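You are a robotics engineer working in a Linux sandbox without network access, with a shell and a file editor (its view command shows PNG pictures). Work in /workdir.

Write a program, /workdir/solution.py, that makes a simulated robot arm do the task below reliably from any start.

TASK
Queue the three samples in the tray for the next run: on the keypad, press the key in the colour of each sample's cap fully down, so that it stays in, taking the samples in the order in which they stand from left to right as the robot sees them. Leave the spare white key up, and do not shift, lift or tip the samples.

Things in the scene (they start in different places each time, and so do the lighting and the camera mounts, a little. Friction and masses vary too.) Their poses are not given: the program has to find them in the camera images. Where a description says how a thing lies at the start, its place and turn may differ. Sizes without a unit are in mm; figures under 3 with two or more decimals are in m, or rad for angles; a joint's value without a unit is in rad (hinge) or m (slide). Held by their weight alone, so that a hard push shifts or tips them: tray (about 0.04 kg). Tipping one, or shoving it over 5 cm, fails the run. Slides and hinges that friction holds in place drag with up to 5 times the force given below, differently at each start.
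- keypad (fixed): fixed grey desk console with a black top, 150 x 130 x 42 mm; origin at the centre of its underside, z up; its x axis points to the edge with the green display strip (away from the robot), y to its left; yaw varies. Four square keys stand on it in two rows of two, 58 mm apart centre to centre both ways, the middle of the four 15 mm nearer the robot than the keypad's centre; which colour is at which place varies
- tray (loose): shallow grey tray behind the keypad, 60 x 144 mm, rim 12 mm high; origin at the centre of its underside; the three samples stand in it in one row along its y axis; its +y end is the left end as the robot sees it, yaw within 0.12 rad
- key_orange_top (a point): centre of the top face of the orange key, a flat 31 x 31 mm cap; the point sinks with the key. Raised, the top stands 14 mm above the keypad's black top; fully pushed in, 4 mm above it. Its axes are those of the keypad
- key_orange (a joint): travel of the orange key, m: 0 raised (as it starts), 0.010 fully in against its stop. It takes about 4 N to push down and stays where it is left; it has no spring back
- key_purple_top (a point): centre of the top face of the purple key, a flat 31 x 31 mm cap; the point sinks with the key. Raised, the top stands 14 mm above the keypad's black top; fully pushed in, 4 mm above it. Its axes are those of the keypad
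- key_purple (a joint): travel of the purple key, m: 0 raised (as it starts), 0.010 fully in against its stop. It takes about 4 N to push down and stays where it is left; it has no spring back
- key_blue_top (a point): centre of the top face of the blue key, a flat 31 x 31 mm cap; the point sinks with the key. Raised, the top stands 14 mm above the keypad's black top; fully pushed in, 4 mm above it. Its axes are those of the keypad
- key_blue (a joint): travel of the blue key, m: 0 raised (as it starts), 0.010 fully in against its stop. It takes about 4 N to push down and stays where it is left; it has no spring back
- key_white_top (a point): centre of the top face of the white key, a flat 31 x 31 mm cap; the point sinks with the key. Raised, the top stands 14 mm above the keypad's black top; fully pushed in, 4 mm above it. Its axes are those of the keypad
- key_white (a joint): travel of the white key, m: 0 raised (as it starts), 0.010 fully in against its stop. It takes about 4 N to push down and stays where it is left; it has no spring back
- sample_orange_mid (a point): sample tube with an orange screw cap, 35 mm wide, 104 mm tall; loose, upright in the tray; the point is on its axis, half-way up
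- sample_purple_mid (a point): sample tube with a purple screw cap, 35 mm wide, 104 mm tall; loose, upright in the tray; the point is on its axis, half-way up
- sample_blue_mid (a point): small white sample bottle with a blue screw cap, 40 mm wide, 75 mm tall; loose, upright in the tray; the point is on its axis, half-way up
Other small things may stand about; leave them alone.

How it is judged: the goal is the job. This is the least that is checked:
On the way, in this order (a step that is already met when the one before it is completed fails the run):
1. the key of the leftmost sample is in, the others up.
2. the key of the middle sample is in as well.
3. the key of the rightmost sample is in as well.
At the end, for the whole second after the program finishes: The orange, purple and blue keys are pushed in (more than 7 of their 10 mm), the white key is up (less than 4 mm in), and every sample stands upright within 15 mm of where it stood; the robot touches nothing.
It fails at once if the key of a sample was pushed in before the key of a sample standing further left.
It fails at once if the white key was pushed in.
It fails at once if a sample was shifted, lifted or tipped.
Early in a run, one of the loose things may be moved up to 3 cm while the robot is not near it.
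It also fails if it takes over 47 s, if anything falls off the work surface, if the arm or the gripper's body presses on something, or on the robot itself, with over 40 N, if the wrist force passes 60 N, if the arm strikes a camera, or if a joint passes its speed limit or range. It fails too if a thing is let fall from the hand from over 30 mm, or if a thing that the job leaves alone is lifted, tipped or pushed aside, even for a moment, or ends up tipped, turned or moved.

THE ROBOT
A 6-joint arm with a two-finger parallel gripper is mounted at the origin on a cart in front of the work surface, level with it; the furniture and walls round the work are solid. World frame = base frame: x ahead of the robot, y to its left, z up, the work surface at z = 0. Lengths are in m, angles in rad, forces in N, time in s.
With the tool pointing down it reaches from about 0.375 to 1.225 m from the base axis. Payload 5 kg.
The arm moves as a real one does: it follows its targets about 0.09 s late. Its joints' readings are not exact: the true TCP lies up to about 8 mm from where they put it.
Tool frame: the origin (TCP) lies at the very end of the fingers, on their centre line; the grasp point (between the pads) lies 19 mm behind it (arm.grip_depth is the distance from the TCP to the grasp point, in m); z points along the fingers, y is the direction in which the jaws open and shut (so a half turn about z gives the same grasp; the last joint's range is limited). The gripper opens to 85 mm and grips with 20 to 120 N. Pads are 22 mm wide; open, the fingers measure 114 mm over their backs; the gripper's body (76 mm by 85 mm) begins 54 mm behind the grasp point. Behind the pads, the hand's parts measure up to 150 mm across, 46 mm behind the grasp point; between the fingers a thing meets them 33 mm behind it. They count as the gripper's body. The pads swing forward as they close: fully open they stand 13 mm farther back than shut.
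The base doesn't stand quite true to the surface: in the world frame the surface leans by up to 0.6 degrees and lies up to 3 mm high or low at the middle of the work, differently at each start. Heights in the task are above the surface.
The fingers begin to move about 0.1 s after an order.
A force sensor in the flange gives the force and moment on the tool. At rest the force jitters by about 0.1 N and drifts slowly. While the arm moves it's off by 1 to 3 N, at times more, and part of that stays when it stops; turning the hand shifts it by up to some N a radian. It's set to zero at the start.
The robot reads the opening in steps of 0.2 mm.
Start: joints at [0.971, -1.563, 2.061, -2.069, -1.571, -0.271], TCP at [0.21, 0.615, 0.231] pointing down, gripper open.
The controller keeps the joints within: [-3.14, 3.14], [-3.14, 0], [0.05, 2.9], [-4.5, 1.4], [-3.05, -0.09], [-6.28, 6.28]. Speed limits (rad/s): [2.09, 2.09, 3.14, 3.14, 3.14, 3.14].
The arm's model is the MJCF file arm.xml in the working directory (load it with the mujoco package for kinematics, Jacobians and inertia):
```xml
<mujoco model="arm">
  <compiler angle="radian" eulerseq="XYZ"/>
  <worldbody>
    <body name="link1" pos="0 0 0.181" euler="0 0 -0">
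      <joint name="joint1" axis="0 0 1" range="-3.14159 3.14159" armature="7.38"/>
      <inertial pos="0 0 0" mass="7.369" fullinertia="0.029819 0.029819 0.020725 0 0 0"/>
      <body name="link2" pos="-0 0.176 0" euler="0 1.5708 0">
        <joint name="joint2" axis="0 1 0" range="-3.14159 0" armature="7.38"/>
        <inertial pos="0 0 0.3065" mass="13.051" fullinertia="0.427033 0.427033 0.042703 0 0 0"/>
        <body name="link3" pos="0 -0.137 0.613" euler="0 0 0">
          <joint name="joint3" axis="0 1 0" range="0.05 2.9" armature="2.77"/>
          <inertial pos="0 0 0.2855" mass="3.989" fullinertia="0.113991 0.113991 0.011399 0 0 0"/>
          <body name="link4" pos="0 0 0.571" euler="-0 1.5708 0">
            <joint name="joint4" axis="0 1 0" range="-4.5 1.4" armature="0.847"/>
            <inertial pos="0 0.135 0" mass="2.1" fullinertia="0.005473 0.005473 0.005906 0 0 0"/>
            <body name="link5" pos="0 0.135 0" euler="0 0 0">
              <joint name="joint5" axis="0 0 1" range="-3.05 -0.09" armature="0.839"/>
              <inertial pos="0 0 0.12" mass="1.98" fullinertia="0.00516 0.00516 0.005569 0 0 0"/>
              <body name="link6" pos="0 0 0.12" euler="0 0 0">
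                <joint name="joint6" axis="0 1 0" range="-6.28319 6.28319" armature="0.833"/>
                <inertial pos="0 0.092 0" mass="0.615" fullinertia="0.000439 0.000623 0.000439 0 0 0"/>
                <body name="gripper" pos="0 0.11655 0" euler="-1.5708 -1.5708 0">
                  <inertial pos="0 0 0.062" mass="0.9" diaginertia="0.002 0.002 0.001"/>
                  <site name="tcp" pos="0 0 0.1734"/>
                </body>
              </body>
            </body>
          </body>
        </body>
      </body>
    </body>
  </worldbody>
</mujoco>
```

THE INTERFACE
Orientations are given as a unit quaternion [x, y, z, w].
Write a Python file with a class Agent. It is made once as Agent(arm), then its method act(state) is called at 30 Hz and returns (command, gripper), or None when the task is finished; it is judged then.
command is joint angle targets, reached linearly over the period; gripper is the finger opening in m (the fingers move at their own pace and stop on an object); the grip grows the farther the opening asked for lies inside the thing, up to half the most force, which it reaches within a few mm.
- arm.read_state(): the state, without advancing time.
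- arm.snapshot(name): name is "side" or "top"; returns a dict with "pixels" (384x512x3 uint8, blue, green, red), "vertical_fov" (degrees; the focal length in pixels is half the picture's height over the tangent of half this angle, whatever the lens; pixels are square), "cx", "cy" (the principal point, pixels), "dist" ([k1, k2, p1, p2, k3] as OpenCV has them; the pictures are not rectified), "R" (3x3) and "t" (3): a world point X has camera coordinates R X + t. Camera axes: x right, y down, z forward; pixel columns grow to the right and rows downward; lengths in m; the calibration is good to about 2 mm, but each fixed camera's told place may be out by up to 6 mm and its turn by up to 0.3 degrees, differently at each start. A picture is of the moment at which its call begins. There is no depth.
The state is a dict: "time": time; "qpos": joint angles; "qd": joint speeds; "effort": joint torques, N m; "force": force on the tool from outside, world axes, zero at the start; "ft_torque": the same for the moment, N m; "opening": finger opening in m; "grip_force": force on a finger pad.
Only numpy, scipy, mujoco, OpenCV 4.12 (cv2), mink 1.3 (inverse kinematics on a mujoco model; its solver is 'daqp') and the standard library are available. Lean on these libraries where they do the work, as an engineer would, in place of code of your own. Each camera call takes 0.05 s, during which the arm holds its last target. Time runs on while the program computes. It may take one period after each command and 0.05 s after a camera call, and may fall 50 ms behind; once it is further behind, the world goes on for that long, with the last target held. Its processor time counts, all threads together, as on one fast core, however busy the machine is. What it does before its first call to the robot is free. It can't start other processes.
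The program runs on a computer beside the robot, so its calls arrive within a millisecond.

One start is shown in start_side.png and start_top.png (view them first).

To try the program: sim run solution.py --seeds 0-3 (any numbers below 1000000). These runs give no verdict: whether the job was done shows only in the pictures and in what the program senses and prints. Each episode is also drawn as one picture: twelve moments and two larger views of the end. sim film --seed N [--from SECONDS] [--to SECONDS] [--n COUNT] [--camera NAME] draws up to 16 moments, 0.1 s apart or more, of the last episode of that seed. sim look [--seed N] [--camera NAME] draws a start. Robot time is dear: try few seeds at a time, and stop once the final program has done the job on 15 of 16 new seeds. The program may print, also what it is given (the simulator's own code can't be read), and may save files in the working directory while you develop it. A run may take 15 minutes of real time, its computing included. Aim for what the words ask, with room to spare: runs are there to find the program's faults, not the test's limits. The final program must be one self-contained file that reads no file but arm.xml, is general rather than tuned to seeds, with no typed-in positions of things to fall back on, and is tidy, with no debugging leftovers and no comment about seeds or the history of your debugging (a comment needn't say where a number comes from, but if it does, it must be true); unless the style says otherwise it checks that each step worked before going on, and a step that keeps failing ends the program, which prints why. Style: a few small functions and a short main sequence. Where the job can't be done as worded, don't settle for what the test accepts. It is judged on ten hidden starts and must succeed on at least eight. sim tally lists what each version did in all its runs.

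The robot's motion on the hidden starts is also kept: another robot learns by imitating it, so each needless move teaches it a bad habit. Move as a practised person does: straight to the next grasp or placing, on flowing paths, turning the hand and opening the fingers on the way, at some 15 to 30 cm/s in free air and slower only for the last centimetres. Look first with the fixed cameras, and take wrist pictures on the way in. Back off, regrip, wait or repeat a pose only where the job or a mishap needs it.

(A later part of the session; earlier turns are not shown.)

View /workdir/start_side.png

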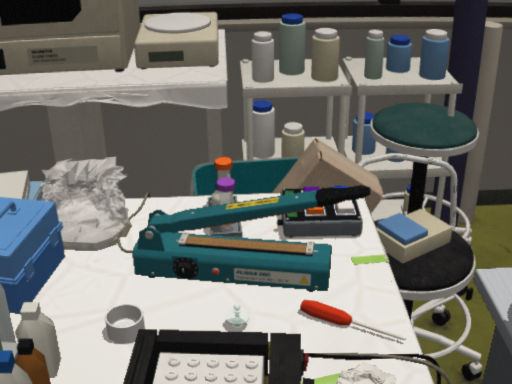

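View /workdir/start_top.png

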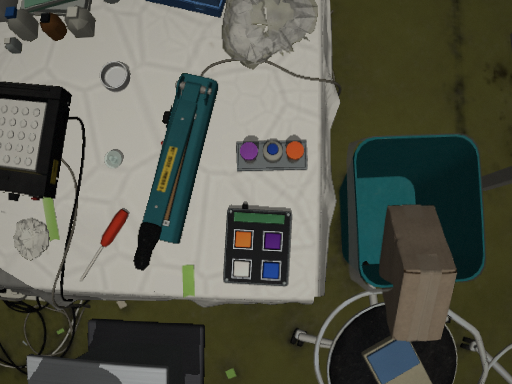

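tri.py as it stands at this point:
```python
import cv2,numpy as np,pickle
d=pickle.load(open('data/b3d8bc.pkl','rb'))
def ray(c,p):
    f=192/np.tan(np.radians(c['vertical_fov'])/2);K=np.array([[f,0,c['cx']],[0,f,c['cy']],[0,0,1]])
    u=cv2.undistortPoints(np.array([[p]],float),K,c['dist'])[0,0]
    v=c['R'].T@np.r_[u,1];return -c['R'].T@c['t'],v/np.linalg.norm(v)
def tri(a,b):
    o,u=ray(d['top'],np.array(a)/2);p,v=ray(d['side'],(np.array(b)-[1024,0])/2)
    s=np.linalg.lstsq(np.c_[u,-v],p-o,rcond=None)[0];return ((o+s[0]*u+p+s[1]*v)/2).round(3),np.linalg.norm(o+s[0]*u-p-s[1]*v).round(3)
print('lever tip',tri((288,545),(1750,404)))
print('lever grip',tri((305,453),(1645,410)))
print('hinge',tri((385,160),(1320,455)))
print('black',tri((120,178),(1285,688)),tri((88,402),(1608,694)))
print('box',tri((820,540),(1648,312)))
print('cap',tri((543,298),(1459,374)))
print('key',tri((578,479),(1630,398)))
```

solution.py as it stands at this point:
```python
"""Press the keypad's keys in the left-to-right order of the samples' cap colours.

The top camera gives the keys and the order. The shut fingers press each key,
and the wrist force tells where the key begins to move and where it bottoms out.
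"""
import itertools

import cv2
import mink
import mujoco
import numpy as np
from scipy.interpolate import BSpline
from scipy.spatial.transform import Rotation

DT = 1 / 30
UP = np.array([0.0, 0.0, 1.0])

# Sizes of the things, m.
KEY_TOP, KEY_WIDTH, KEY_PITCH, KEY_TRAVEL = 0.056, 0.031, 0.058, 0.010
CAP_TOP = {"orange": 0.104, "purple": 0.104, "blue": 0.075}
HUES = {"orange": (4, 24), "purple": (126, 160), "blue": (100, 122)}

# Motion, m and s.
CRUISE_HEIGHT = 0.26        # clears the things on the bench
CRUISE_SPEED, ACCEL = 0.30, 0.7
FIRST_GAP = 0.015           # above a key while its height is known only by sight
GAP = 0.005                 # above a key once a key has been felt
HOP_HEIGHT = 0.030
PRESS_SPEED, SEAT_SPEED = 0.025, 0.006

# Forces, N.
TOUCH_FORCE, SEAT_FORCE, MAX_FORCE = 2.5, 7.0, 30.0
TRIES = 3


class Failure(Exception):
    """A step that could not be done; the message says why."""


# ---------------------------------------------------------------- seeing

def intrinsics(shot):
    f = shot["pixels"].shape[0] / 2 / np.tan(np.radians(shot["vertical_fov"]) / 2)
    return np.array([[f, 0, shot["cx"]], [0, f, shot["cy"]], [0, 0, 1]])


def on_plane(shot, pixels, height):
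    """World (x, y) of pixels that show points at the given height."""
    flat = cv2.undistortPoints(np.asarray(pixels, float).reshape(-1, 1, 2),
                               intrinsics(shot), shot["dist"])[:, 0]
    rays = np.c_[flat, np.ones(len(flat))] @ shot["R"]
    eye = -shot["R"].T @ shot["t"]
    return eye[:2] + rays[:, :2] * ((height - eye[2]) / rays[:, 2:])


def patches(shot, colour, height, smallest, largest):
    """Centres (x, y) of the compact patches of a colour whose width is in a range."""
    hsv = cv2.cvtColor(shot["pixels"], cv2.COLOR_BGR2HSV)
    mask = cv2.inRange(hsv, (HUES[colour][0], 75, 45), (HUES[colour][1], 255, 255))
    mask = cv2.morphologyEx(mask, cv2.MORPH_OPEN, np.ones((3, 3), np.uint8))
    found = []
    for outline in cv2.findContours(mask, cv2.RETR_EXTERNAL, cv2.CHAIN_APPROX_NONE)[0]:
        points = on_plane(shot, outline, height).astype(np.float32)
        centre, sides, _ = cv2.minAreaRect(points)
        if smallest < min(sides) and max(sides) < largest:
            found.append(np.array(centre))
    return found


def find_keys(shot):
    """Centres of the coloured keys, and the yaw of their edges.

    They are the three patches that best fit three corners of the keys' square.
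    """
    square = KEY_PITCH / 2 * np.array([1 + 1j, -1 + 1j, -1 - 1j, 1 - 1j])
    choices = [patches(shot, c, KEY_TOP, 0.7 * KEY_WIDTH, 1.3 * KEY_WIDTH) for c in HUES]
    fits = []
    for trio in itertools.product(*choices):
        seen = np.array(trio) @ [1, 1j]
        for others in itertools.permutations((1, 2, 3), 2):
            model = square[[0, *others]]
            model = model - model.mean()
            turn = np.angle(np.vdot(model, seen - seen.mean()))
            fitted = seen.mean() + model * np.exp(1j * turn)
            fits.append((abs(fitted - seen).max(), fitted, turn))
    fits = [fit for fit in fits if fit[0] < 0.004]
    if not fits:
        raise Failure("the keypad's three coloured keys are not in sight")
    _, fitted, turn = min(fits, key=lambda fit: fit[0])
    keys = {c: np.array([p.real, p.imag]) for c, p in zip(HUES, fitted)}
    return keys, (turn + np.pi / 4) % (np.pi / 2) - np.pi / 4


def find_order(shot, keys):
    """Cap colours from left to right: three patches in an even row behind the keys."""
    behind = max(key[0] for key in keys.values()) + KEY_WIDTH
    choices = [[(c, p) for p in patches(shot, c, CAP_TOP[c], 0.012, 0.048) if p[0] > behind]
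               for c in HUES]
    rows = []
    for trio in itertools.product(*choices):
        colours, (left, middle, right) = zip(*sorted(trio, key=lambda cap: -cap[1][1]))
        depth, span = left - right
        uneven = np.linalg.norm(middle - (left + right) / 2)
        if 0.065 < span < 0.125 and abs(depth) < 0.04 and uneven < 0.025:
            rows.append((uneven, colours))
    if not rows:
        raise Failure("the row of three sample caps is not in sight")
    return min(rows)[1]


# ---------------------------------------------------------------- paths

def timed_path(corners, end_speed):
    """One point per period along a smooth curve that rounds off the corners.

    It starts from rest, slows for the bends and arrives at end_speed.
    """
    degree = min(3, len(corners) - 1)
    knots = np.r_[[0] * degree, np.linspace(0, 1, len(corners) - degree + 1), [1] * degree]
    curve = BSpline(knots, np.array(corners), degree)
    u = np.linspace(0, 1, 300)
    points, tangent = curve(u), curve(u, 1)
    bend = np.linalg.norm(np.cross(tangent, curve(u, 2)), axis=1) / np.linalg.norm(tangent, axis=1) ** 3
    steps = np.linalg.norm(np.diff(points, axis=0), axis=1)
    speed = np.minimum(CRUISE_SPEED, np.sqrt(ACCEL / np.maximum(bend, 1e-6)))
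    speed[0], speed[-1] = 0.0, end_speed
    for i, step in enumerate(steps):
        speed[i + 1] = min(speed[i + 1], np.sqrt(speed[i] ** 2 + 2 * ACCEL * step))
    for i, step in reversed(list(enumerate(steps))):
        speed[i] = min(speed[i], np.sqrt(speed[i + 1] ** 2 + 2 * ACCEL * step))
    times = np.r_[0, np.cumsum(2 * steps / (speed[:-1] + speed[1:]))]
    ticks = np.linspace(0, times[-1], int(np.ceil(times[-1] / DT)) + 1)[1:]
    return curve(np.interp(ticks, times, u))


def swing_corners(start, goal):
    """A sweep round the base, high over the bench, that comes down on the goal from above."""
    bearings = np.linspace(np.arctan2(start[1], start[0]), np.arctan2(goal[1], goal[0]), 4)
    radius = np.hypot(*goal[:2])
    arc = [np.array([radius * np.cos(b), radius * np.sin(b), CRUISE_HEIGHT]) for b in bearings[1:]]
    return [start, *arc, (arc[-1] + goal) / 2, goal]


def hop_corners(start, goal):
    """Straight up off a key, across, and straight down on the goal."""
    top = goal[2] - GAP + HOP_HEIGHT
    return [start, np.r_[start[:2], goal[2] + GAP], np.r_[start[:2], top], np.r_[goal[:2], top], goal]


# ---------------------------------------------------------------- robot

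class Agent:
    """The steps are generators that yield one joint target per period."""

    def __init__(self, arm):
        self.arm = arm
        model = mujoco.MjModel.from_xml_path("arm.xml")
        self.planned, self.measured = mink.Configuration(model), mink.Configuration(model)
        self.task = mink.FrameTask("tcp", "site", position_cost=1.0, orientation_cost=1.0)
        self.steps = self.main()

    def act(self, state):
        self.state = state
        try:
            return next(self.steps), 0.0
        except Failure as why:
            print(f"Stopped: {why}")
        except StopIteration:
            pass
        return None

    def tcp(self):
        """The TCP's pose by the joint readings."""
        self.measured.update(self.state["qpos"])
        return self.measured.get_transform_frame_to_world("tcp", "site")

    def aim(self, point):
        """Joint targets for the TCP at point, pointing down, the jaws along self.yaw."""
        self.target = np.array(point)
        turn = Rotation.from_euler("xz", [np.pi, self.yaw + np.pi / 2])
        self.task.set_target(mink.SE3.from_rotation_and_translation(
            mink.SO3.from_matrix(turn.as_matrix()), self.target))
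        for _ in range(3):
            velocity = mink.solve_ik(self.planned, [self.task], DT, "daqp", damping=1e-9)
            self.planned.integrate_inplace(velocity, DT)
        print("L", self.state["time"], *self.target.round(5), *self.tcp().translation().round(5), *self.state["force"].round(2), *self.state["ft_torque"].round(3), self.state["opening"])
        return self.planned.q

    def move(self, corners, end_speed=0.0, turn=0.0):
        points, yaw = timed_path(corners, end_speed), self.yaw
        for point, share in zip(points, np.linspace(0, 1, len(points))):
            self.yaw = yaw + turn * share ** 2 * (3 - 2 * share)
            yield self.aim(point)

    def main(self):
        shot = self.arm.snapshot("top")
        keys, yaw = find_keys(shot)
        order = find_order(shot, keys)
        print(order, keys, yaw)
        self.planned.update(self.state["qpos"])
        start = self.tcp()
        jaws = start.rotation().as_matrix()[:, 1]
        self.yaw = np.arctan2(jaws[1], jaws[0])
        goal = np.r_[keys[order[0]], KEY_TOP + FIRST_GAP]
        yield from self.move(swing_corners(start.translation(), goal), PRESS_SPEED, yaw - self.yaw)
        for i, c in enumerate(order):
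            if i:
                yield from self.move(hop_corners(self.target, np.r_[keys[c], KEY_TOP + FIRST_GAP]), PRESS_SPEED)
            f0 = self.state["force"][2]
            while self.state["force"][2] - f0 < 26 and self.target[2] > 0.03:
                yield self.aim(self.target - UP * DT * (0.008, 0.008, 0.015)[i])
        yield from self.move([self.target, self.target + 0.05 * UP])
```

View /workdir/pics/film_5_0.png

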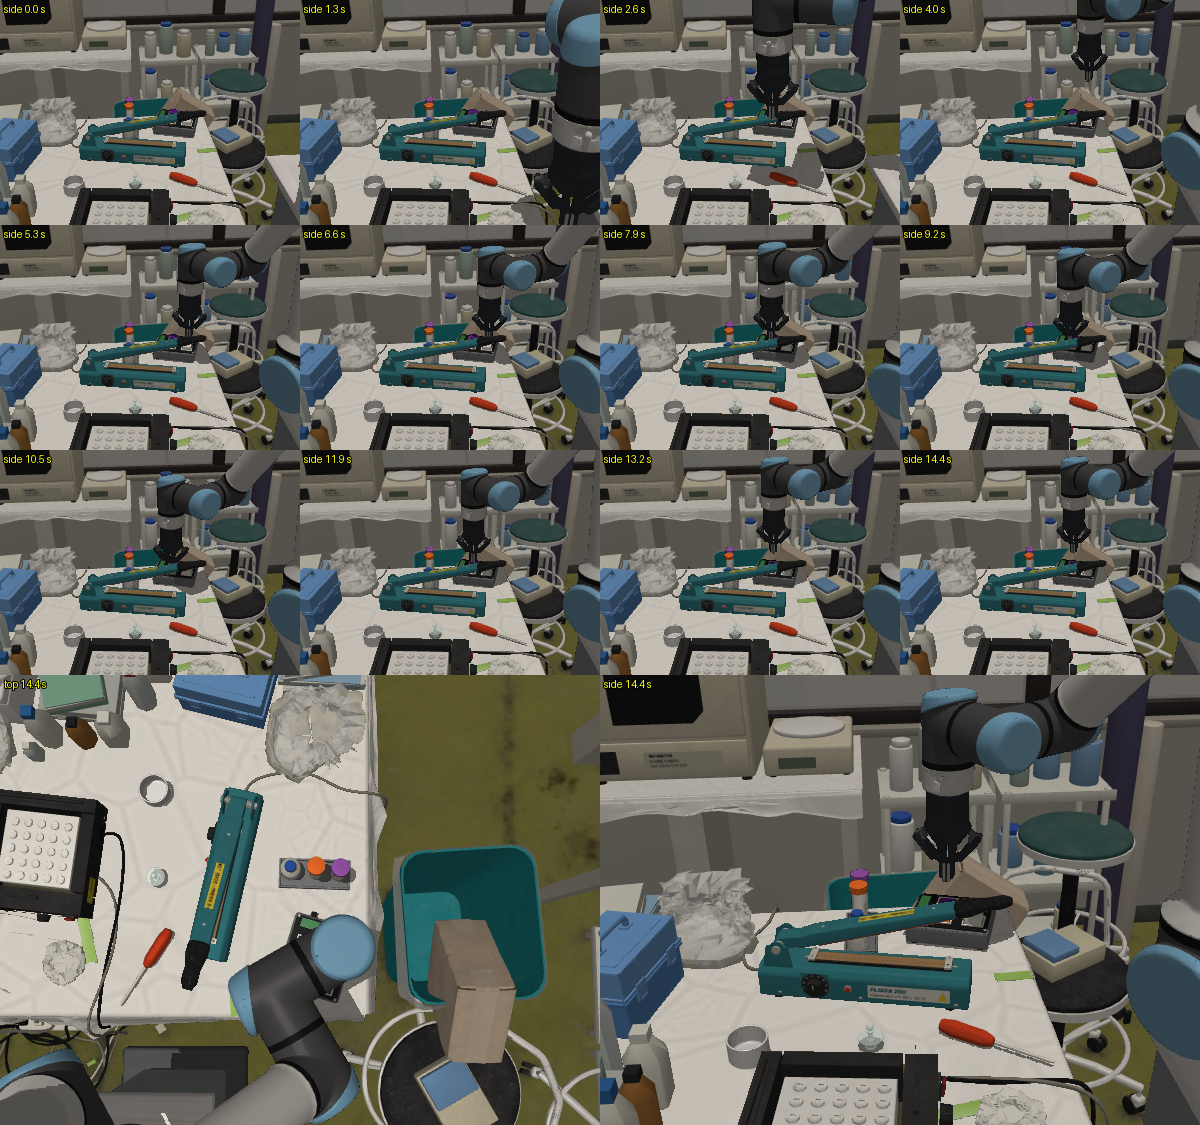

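```bash
cd /workdir; python - <<'E'
s=open('solution.py').read()
a=s.index('# Motion, m and s.');b=s.index('class Failure')
s=s[:a]+'''# Motion, m and s.
CRUISE_HEIGHT = 0.26        # clears the things on the bench
CRUISE_SPEED, ACCEL = 0.30, 0.7
HOP_HEIGHT, LEAVE_HEIGHT = 0.028, 0.050
GAP = 0.005                 # free run before a key, in which the force settles
SEEN_DOUBT = 0.013          # doubt in the keys' height before one has been felt
FELT_DOUBT = 0.003          # and after
PRESS_SPEED = 0.025
SEAT_SPEED = 0.003          # arm and stop are stiff, so the stop is met at a creep
LAG_PERIODS = 4

# Forces, N.
TOUCH_FORCE = 2.0           # rise that marks the key's top
SEAT_FORCE = 4.0            # rise over the key's drag that marks its stop
MAX_FORCE = 35.0
TRIES = 3


'''+s[b:]
a=s.index('def hop_corners');b=s.index('# ---------------------------------------------------------------- robot')
s=s[:a]+'''def hop_corners(start, goal, key_top):
    """Straight up off a key, across above the raised keys, and down on the goal."""
    high = key_top + HOP_HEIGHT
    return [start, np.r_[start[:2], key_top + GAP], np.r_[start[:2], high],
            np.r_[goal[:2], high], goal]


'''+s[b:]
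a=s.index('        print("L"');b=s.index('        return self.planned.q')
s=s[:a]+s[b:]
a=s.index('    def move(')
s=s[:a]+'''    def move(self, corners, end_speed=0.0, turn=0.0):
        """Follow a path, turning the hand on the way."""
        points, yaw = timed_path(corners, end_speed), self.yaw
        for point, share in zip(points, np.linspace(0, 1, len(points))):
            self.yaw = yaw + turn * share ** 2 * (3 - 2 * share)
            yield self.aim(point)

    def sink(self, creep_below):
        """Joint targets one period further down: briskly to a height, then at a creep."""
        step = np.clip(self.target[2] - creep_below, SEAT_SPEED * DT, PRESS_SPEED * DT)
        return self.aim(self.target - step * UP)

    def feel_top(self, colour, expected, doubt):
        """Go down until the force steps up and stays; returns the last free height."""
        for _ in range(LAG_PERIODS):
            yield self.sink(expected - KEY_TRAVEL)
        heights, forces = [], []
        while self.height() > expected - doubt - GAP and self.push() < MAX_FORCE:
            heights.append(self.height())
            forces.append(self.push())
            if len(forces) > 5 and min(forces[-3:]) > np.median(forces[-9:-3]) + TOUCH_FORCE:
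                return heights[-4]
            yield self.sink(expected - KEY_TRAVEL)
        raise Failure(f"felt no {colour} key where it was seen")

    def push_home(self, colour, top):
        """Push the key against its stop; if it catches short of that, push harder."""
        drag = [self.push()]
        for attempt in range(1, TRIES + 1):
            while self.push() < min(np.median(drag) + attempt * SEAT_FORCE, MAX_FORCE):
                if top - self.height() > KEY_TRAVEL + GAP:
                    raise Failure(f"the {colour} key met no stop")
                drag.append(self.push())
                yield self.sink(top - KEY_TRAVEL)
            travel = top - self.height()
            if travel > 0.9 * KEY_TRAVEL:
                print(f"{colour} key in: at its stop after {travel * 1000:.1f} mm")
                return
        raise Failure(f"the {colour} key jams after {travel * 1000:.1f} mm")

    def press_keys(self, keys, order, yaw):
        start = self.tcp()
        jaws = start.rotation().as_matrix()[:, 1]
        self.yaw = np.arctan2(jaws[1], jaws[0])
        self.planned.update(self.state["qpos"])
        top, doubt = KEY_TOP, SEEN_DOUBT
        for colour in order:
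            goal = np.r_[keys[colour], top + doubt + GAP]
            corners = (swing_corners(start.translation(), goal) if colour == order[0]
                       else hop_corners(self.target, goal, top))
            yield from self.move(corners, PRESS_SPEED, yaw - self.yaw)
            top, doubt = (yield from self.feel_top(colour, top, doubt)), FELT_DOUBT
            yield from self.push_home(colour, top)

    def leave(self):
        """Lift the fingers clear and let the arm come to rest."""
        yield from self.move([self.target, self.target + LEAVE_HEIGHT * UP])
        for _ in range(LAG_PERIODS):
            yield self.planned.q

    def main(self):
        try:
            shot = self.arm.snapshot("top")
            keys, yaw = find_keys(shot)
            order = find_order(shot, keys)
            print("Samples, left to right:", ", ".join(order))
            yield from self.press_keys(keys, order, yaw)
        except Failure as why:
            print(f"Stopped: {why}")
        if self.target is not None:
            yield from self.leave()
'''
a=s.index('        self.steps = self.main()');b=s.index('    def tcp(')
s=s[:a]+'''        self.state = self.target = self.yaw = None
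        self.steps = self.main()

    def act(self, state):
        self.state = state
        joints = next(self.steps, None)
        return None if joints is None else (joints, 0.0)

'''+s[b:]
s=s.replace('''    def aim(''','''    def height(self):
        return self.tcp().translation()[2]

    def push(self):
        """The upward force on the fingers."""
        return self.state["force"][2]

    def aim(''')
open('solution.py','w').write(s)
E
cat > mkdev.sh <<'E'
cp solution.py dev.py; cat >> dev.py <<'F'

_A=Agent
class Agent(_A):
    def act(s,st):
        import pickle,hashlib
        if not hasattr(s,'log'):
            s.log=[];s.shots=[];s.n=0
            s.first=s.arm.snapshot('top');s.first_side=s.arm.snapshot('side')
        r=_A.act(s,st)
        s.log.append(np.r_[st['time'],s.target if s.target is not None else [0,0,0],s.tcp().translation(),st['force']])
        if r is None:
            n=hashlib.md5(s.first['t'].tobytes()).hexdigest()[:6];print('log',n)
            pickle.dump(dict(log=np.array(s.log),top=s.first,side=s.first_side,end=s.arm.snapshot('side')),open(f'/workdir/logs/{n}.pkl','wb'))
        return r
F
E
mkdir -p logs; sh mkdev.sh; sim run dev.py --seeds 1-4
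```

```text
seed 1: ran (11.63 s)
  peaks (forces smoothed over 0.04 s; joint_speed as a share of its limit): {'wrist_N': 22.16, 'joint_speed': 0.34}
  printed:
    Samples, left to right: orange, blue, purple
    orange key in: at its stop after 10.8 mm
    blue key in: at its stop after 10.8 mm
    purple key in: at its stop after 10.5 mm
    log 40f97c
seed 2: ran (12.0 s)
  peaks (forces smoothed over 0.04 s; joint_speed as a share of its limit): {'wrist_N': 21.99, 'joint_speed': 0.28}
  printed:
    Samples, left to right: orange, purple, blue
    orange key in: at its stop after 10.8 mm
    purple key in: at its stop after 10.3 mm
    blue key in: at its stop after 10.6 mm
    log ed33d2
seed 3: ran (12.0 s)
  peaks (forces smoothed over 0.04 s; joint_speed as a share of its limit): {'wrist_N': 17.66, 'joint_speed': 0.31}
  printed:
    Samples, left to right: purple, blue, orange
    purple key in: at its stop after 10.6 mm
    blue key in: at its stop after 10.6 mm
    orange key in: at its stop after 10.8 mm
    log 50f05f
seed 4: ran (11.9 s)
  peaks (forces smoothed over 0.04 s; joint_speed as a share of its limit): {'wrist_N': 21.53, 'joint_speed': 0.26}
  printed:
    Samples, left to right: blue, orange, purple
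    blue key in: at its stop after 10.8 mm
    orange key in: at its stop after 10.6 mm
    purple key in: at its stop after 10.9 mm
    log 2131ce
seed 1 drawn, picture: /workdir/pics/film_9_1.png
seed 2 drawn, picture: /workdir/pics/film_9_2.png
seed 3 drawn, picture: /workdir/pics/film_9_3.png
seed 4 drawn, picture: /workdir/pics/film_9_4.png
4 run
```

```bash
cd /workdir; cat > plot.py <<'E'
import pickle,glob,cv2,numpy as np,sys,os
fs=sorted(glob.glob('logs/*.pkl'),key=os.path.getmtime)[-int(sys.argv[1]):]
rows=[]
for f in fs:
    L=pickle.load(open(f,'rb'))['log'];im=np.full((260,1400,3),255,np.uint8)
    x=((L[:,0]-3.5)*180).astype(int)
    for v in range(0,30,5): cv2.line(im,(0,230-v*8),(1400,230-v*8),(220,220,220))
    cv2.polylines(im,[np.c_[x,230-L[:,9]*8].astype(np.int32)],False,(0,0,255))
    cv2.polylines(im,[np.c_[x,250-(L[:,6]-.04)*4000].astype(np.int32)],False,(255,0,0))
    rows.append(im);print(f,'lowest',L[:,6].min().round(4),'max dt',np.diff(L[:,0])[2:].max().round(3))
cv2.imwrite('m.png',np.vstack(rows))
E
python plot.py 4; sim film --seed 1 --from 4.8 --to 10 --n 12 --camera side
```

View /workdir/m.png

View /workdir/pics/film_9_1.png

```text
logs/50f05f.pkl lowest 0.0463 max dt 0.033
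logs/40f97c.pkl lowest 0.0508 max dt 0.033
logs/ed33d2.pkl lowest 0.0494 max dt 0.033
logs/2131ce.pkl lowest 0.0536 max dt 0.033
picture: /workdir/pics/part_0_1.png
```

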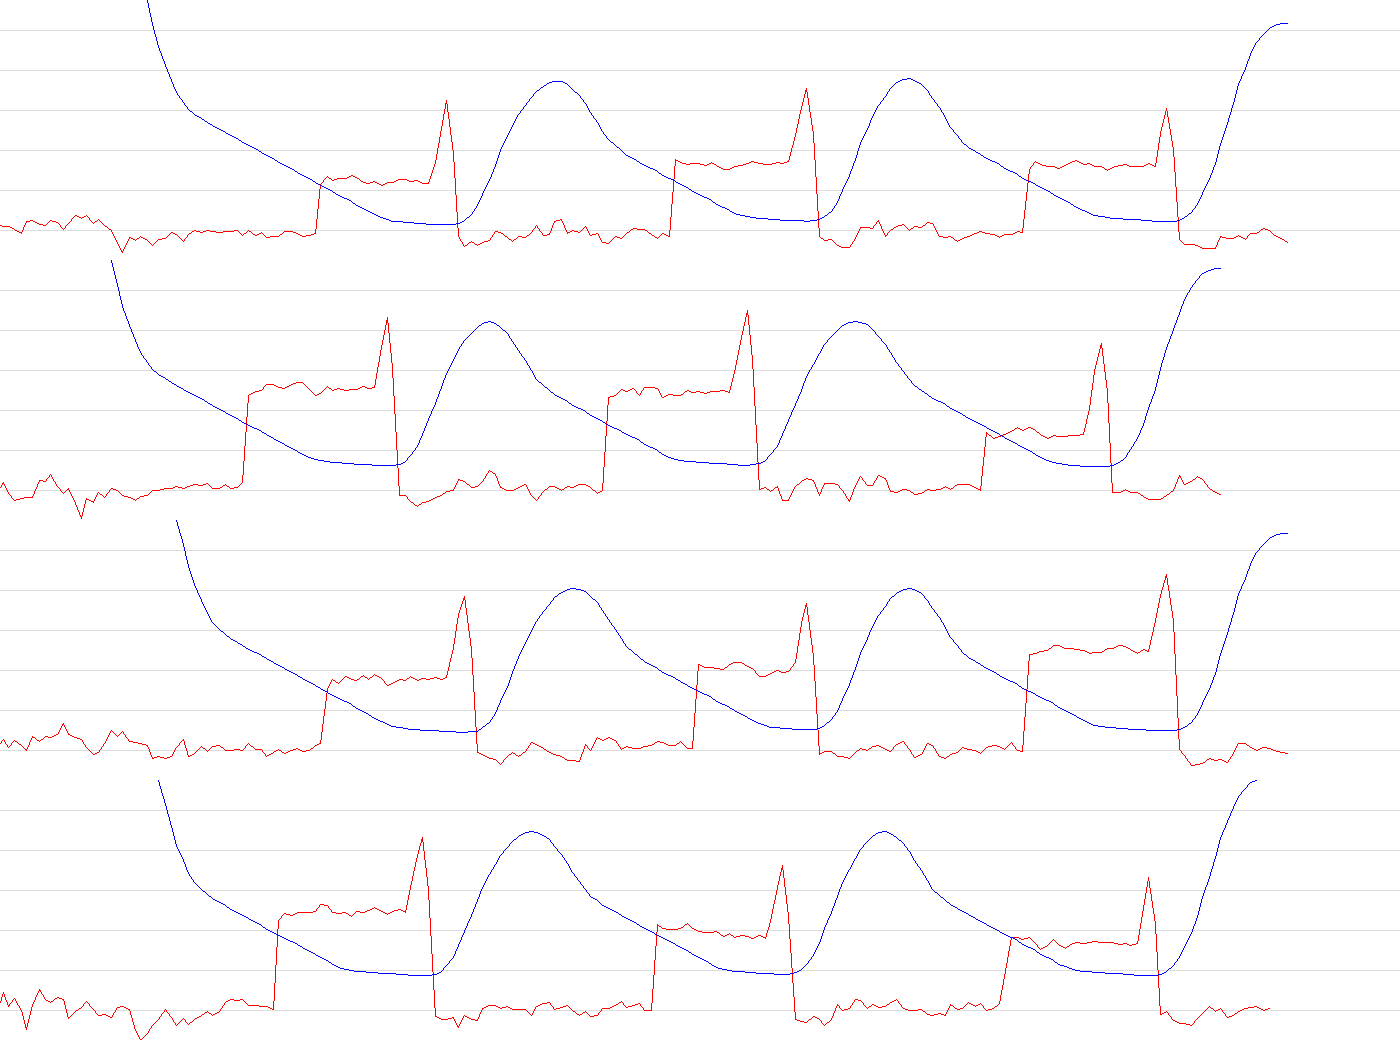

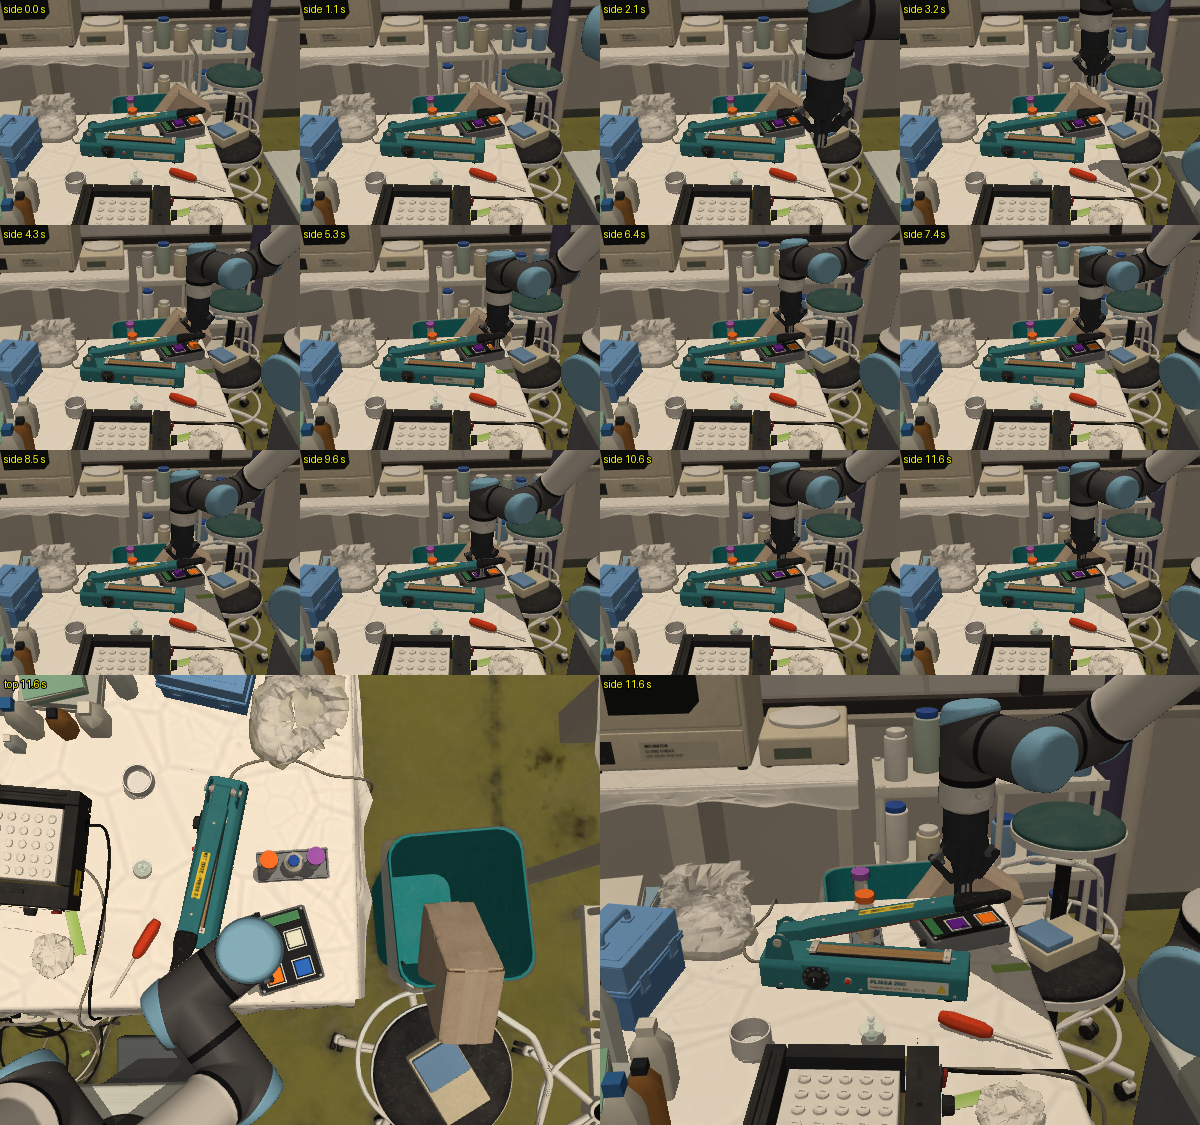

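```bash
cd /workdir; cat > err.py <<'E'
import pickle,glob,cv2,numpy as np,os,solution as S
out=[]
for f in sorted(glob.glob('logs/*.pkl'),key=os.path.getmtime):
    d=pickle.load(open(f,'rb'));s=d['top']
    hsv=cv2.cvtColor(s['pixels'],cv2.COLOR_BGR2HSV);m=cv2.inRange(hsv,(30,70,120),(55,255,255));m[:250]=0;m[310:]=0;m[:,:160]=0;m[:,205:]=0
    y,x=np.nonzero(m);print(f,S.on_plane(s,[[x.mean(),y.mean()]],0).round(4),len(x))
    k,_=S.find_keys(s);c=np.mean(list(k.values()),0)
    p=cv2.projectPoints(np.r_[c,.07][None],cv2.Rodrigues(d['side']['R'])[0],d['side']['t'],S.intrinsics(d['side']),d['side']['dist'])[0].ravel().astype(int)
    out.append(np.vstack([cv2.resize(d[n]['pixels'][p[1]-45:p[1]+40,p[0]-50:p[0]+50],None,fx=4,fy=4,interpolation=cv2.INTER_CUBIC) for n in('side','end')]))
cv2.imwrite('m.png',np.hstack(out[-4:]))
E
python err.py
```

View /workdir/m.png

View /workdir/pics/part_0_1.png

```text
logs/50f05f.pkl [[ 0.3363 -0.207 ]] 362
logs/40f97c.pkl [[ 0.3324 -0.1944]] 379
logs/ed33d2.pkl [[ 0.3411 -0.1995]] 358
logs/2131ce.pkl [[ 0.3326 -0.1994]] 376
```

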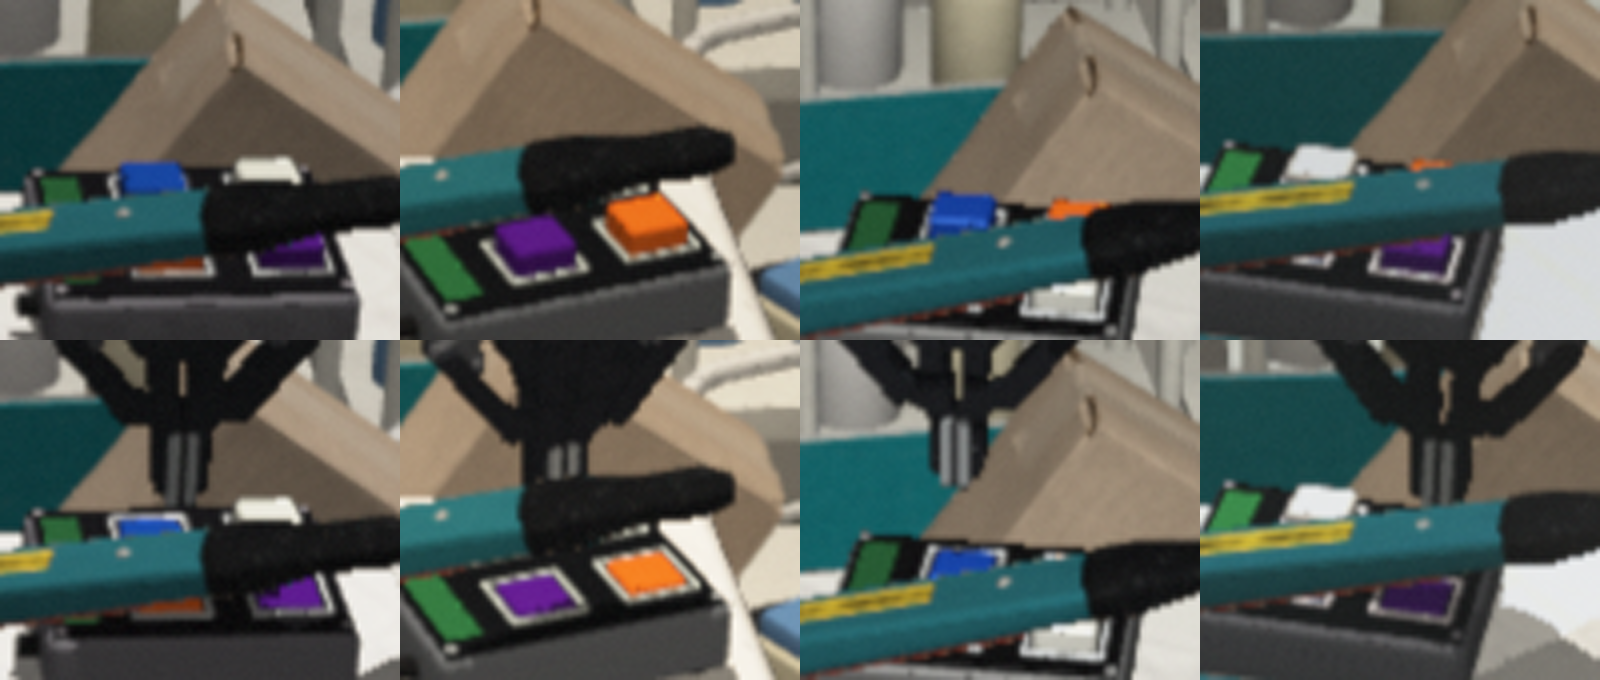

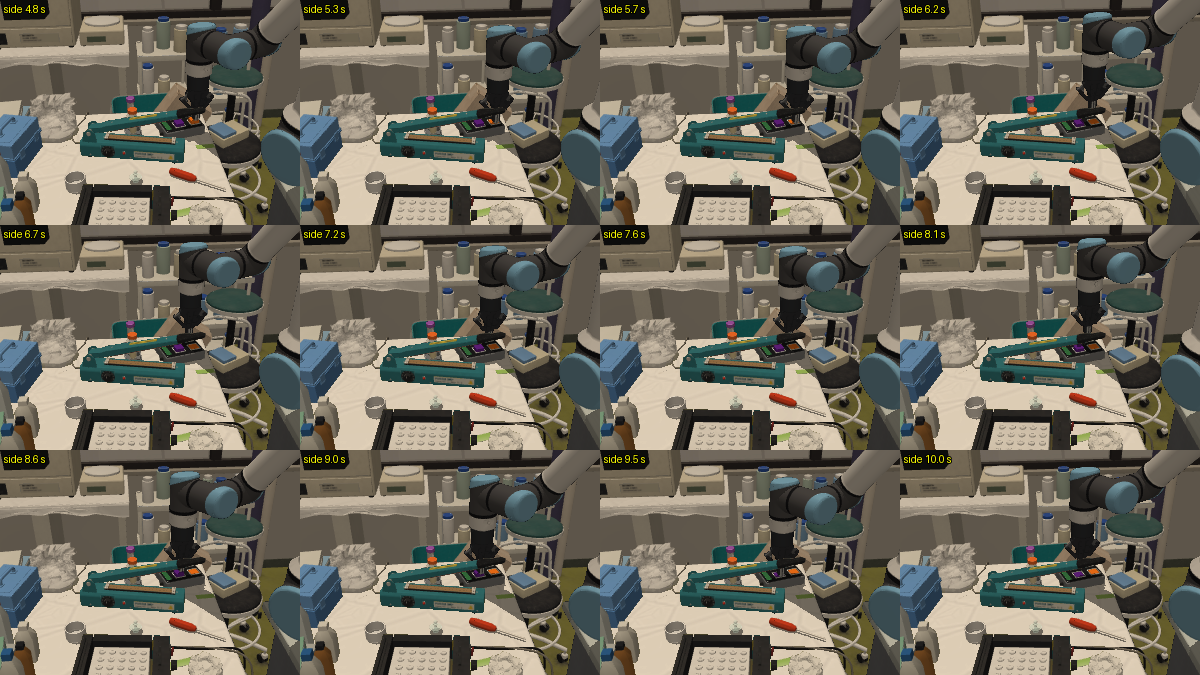

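```bash
cd /workdir; python - <<'E'
s=open('solution.py').read()
s=s.replace("SEEN_DOUBT = 0.013 ","SEEN_DOUBT = 0.015 ")
s=s.replace('''

# ---------------------------------------------------------------- paths''','''

def look(arm):
    """The keys, their yaw and the order to press them in, from the top camera."""
    for tries_left in reversed(range(TRIES)):
        shot = arm.snapshot("top")
        try:
            keys, yaw = find_keys(shot)
            return keys, yaw, find_order(shot, keys)
        except Failure:
            if not tries_left:
                raise


# ---------------------------------------------------------------- paths''')
s=s.replace('''            shot = self.arm.snapshot("top")
            keys, yaw = find_keys(shot)
            order = find_order(shot, keys)
''','''            keys, yaw, order = look(self.arm)
''')
s=s.replace('''    def press_keys(self, keys, order, yaw):
''','''    def press_keys(self, keys, yaw, order):
        """Swing to the first key and hop to the others, the hand square to the keypad."""
''').replace("press_keys(keys, order, yaw)","press_keys(keys, yaw, order)")
open('solution.py','w').write(s)
E
for s in $(seq 20 49); do sim look --seed $s --camera top; done | awk '{print $2}' > looks.txt
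cat > off2.py <<'E'
import pickle,glob,cv2,numpy as np,solution as S
D=pickle.load(open('data/b3d8bc.pkl','rb'))['top'];T=[];H={}
for f in open('looks.txt').read().split():
    s=dict(D,pixels=cv2.imread(f));hsv=cv2.cvtColor(s['pixels'],cv2.COLOR_BGR2HSV)
    pr=lambda p:cv2.projectPoints(np.array([p]),cv2.Rodrigues(s['R'])[0],s['t'],S.intrinsics(s),s['dist'])[0].ravel().round().astype(int)
    im=s['pixels'].copy()
    try:
        k,y=S.find_keys(s);o=S.find_order(s,k)
        for i,c in enumerate(o):
            p=pr([*k[c],.056]);H.setdefault(c+' key',[]).append(hsv[p[1],p[0]]);cv2.putText(im,str(i+1),(p[0]-5,p[1]+5),0,.5,(0,255,0),2)
            for q in S.patches(s,c,S.CAP_TOP[c],.012,.048):
                if .5<q[0]<.75 and -.45<q[1]<-.2 and np.linalg.norm(q-k[c])>.03: p=pr([*q,S.CAP_TOP[c]]);H.setdefault(c+' cap',[]).append(hsv[p[1],p[0]])
    except S.Failure as e: print(f,e)
    T.append(im[70:310,180:340])
for c,v in H.items(): print(c,len(v),np.min(v,0),np.max(v,0))
cv2.imwrite('m.png',np.vstack([np.hstack(T[i:i+10]) for i in range(0,30,10)]))
E
python off2.py
```

View /workdir/m.png

```text
purple key 30 [135 135  97] [141 200 165]
purple cap 30 [140 110 118] [148 144 180]
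blue key 30 [109 152 116] [111 211 198]
blue cap 30 [111 143  67] [113 201 175]
orange key 30 [  9 164 159] [ 21 209 202]
orange cap 30 [  7 138 161] [ 16 207 216]
```

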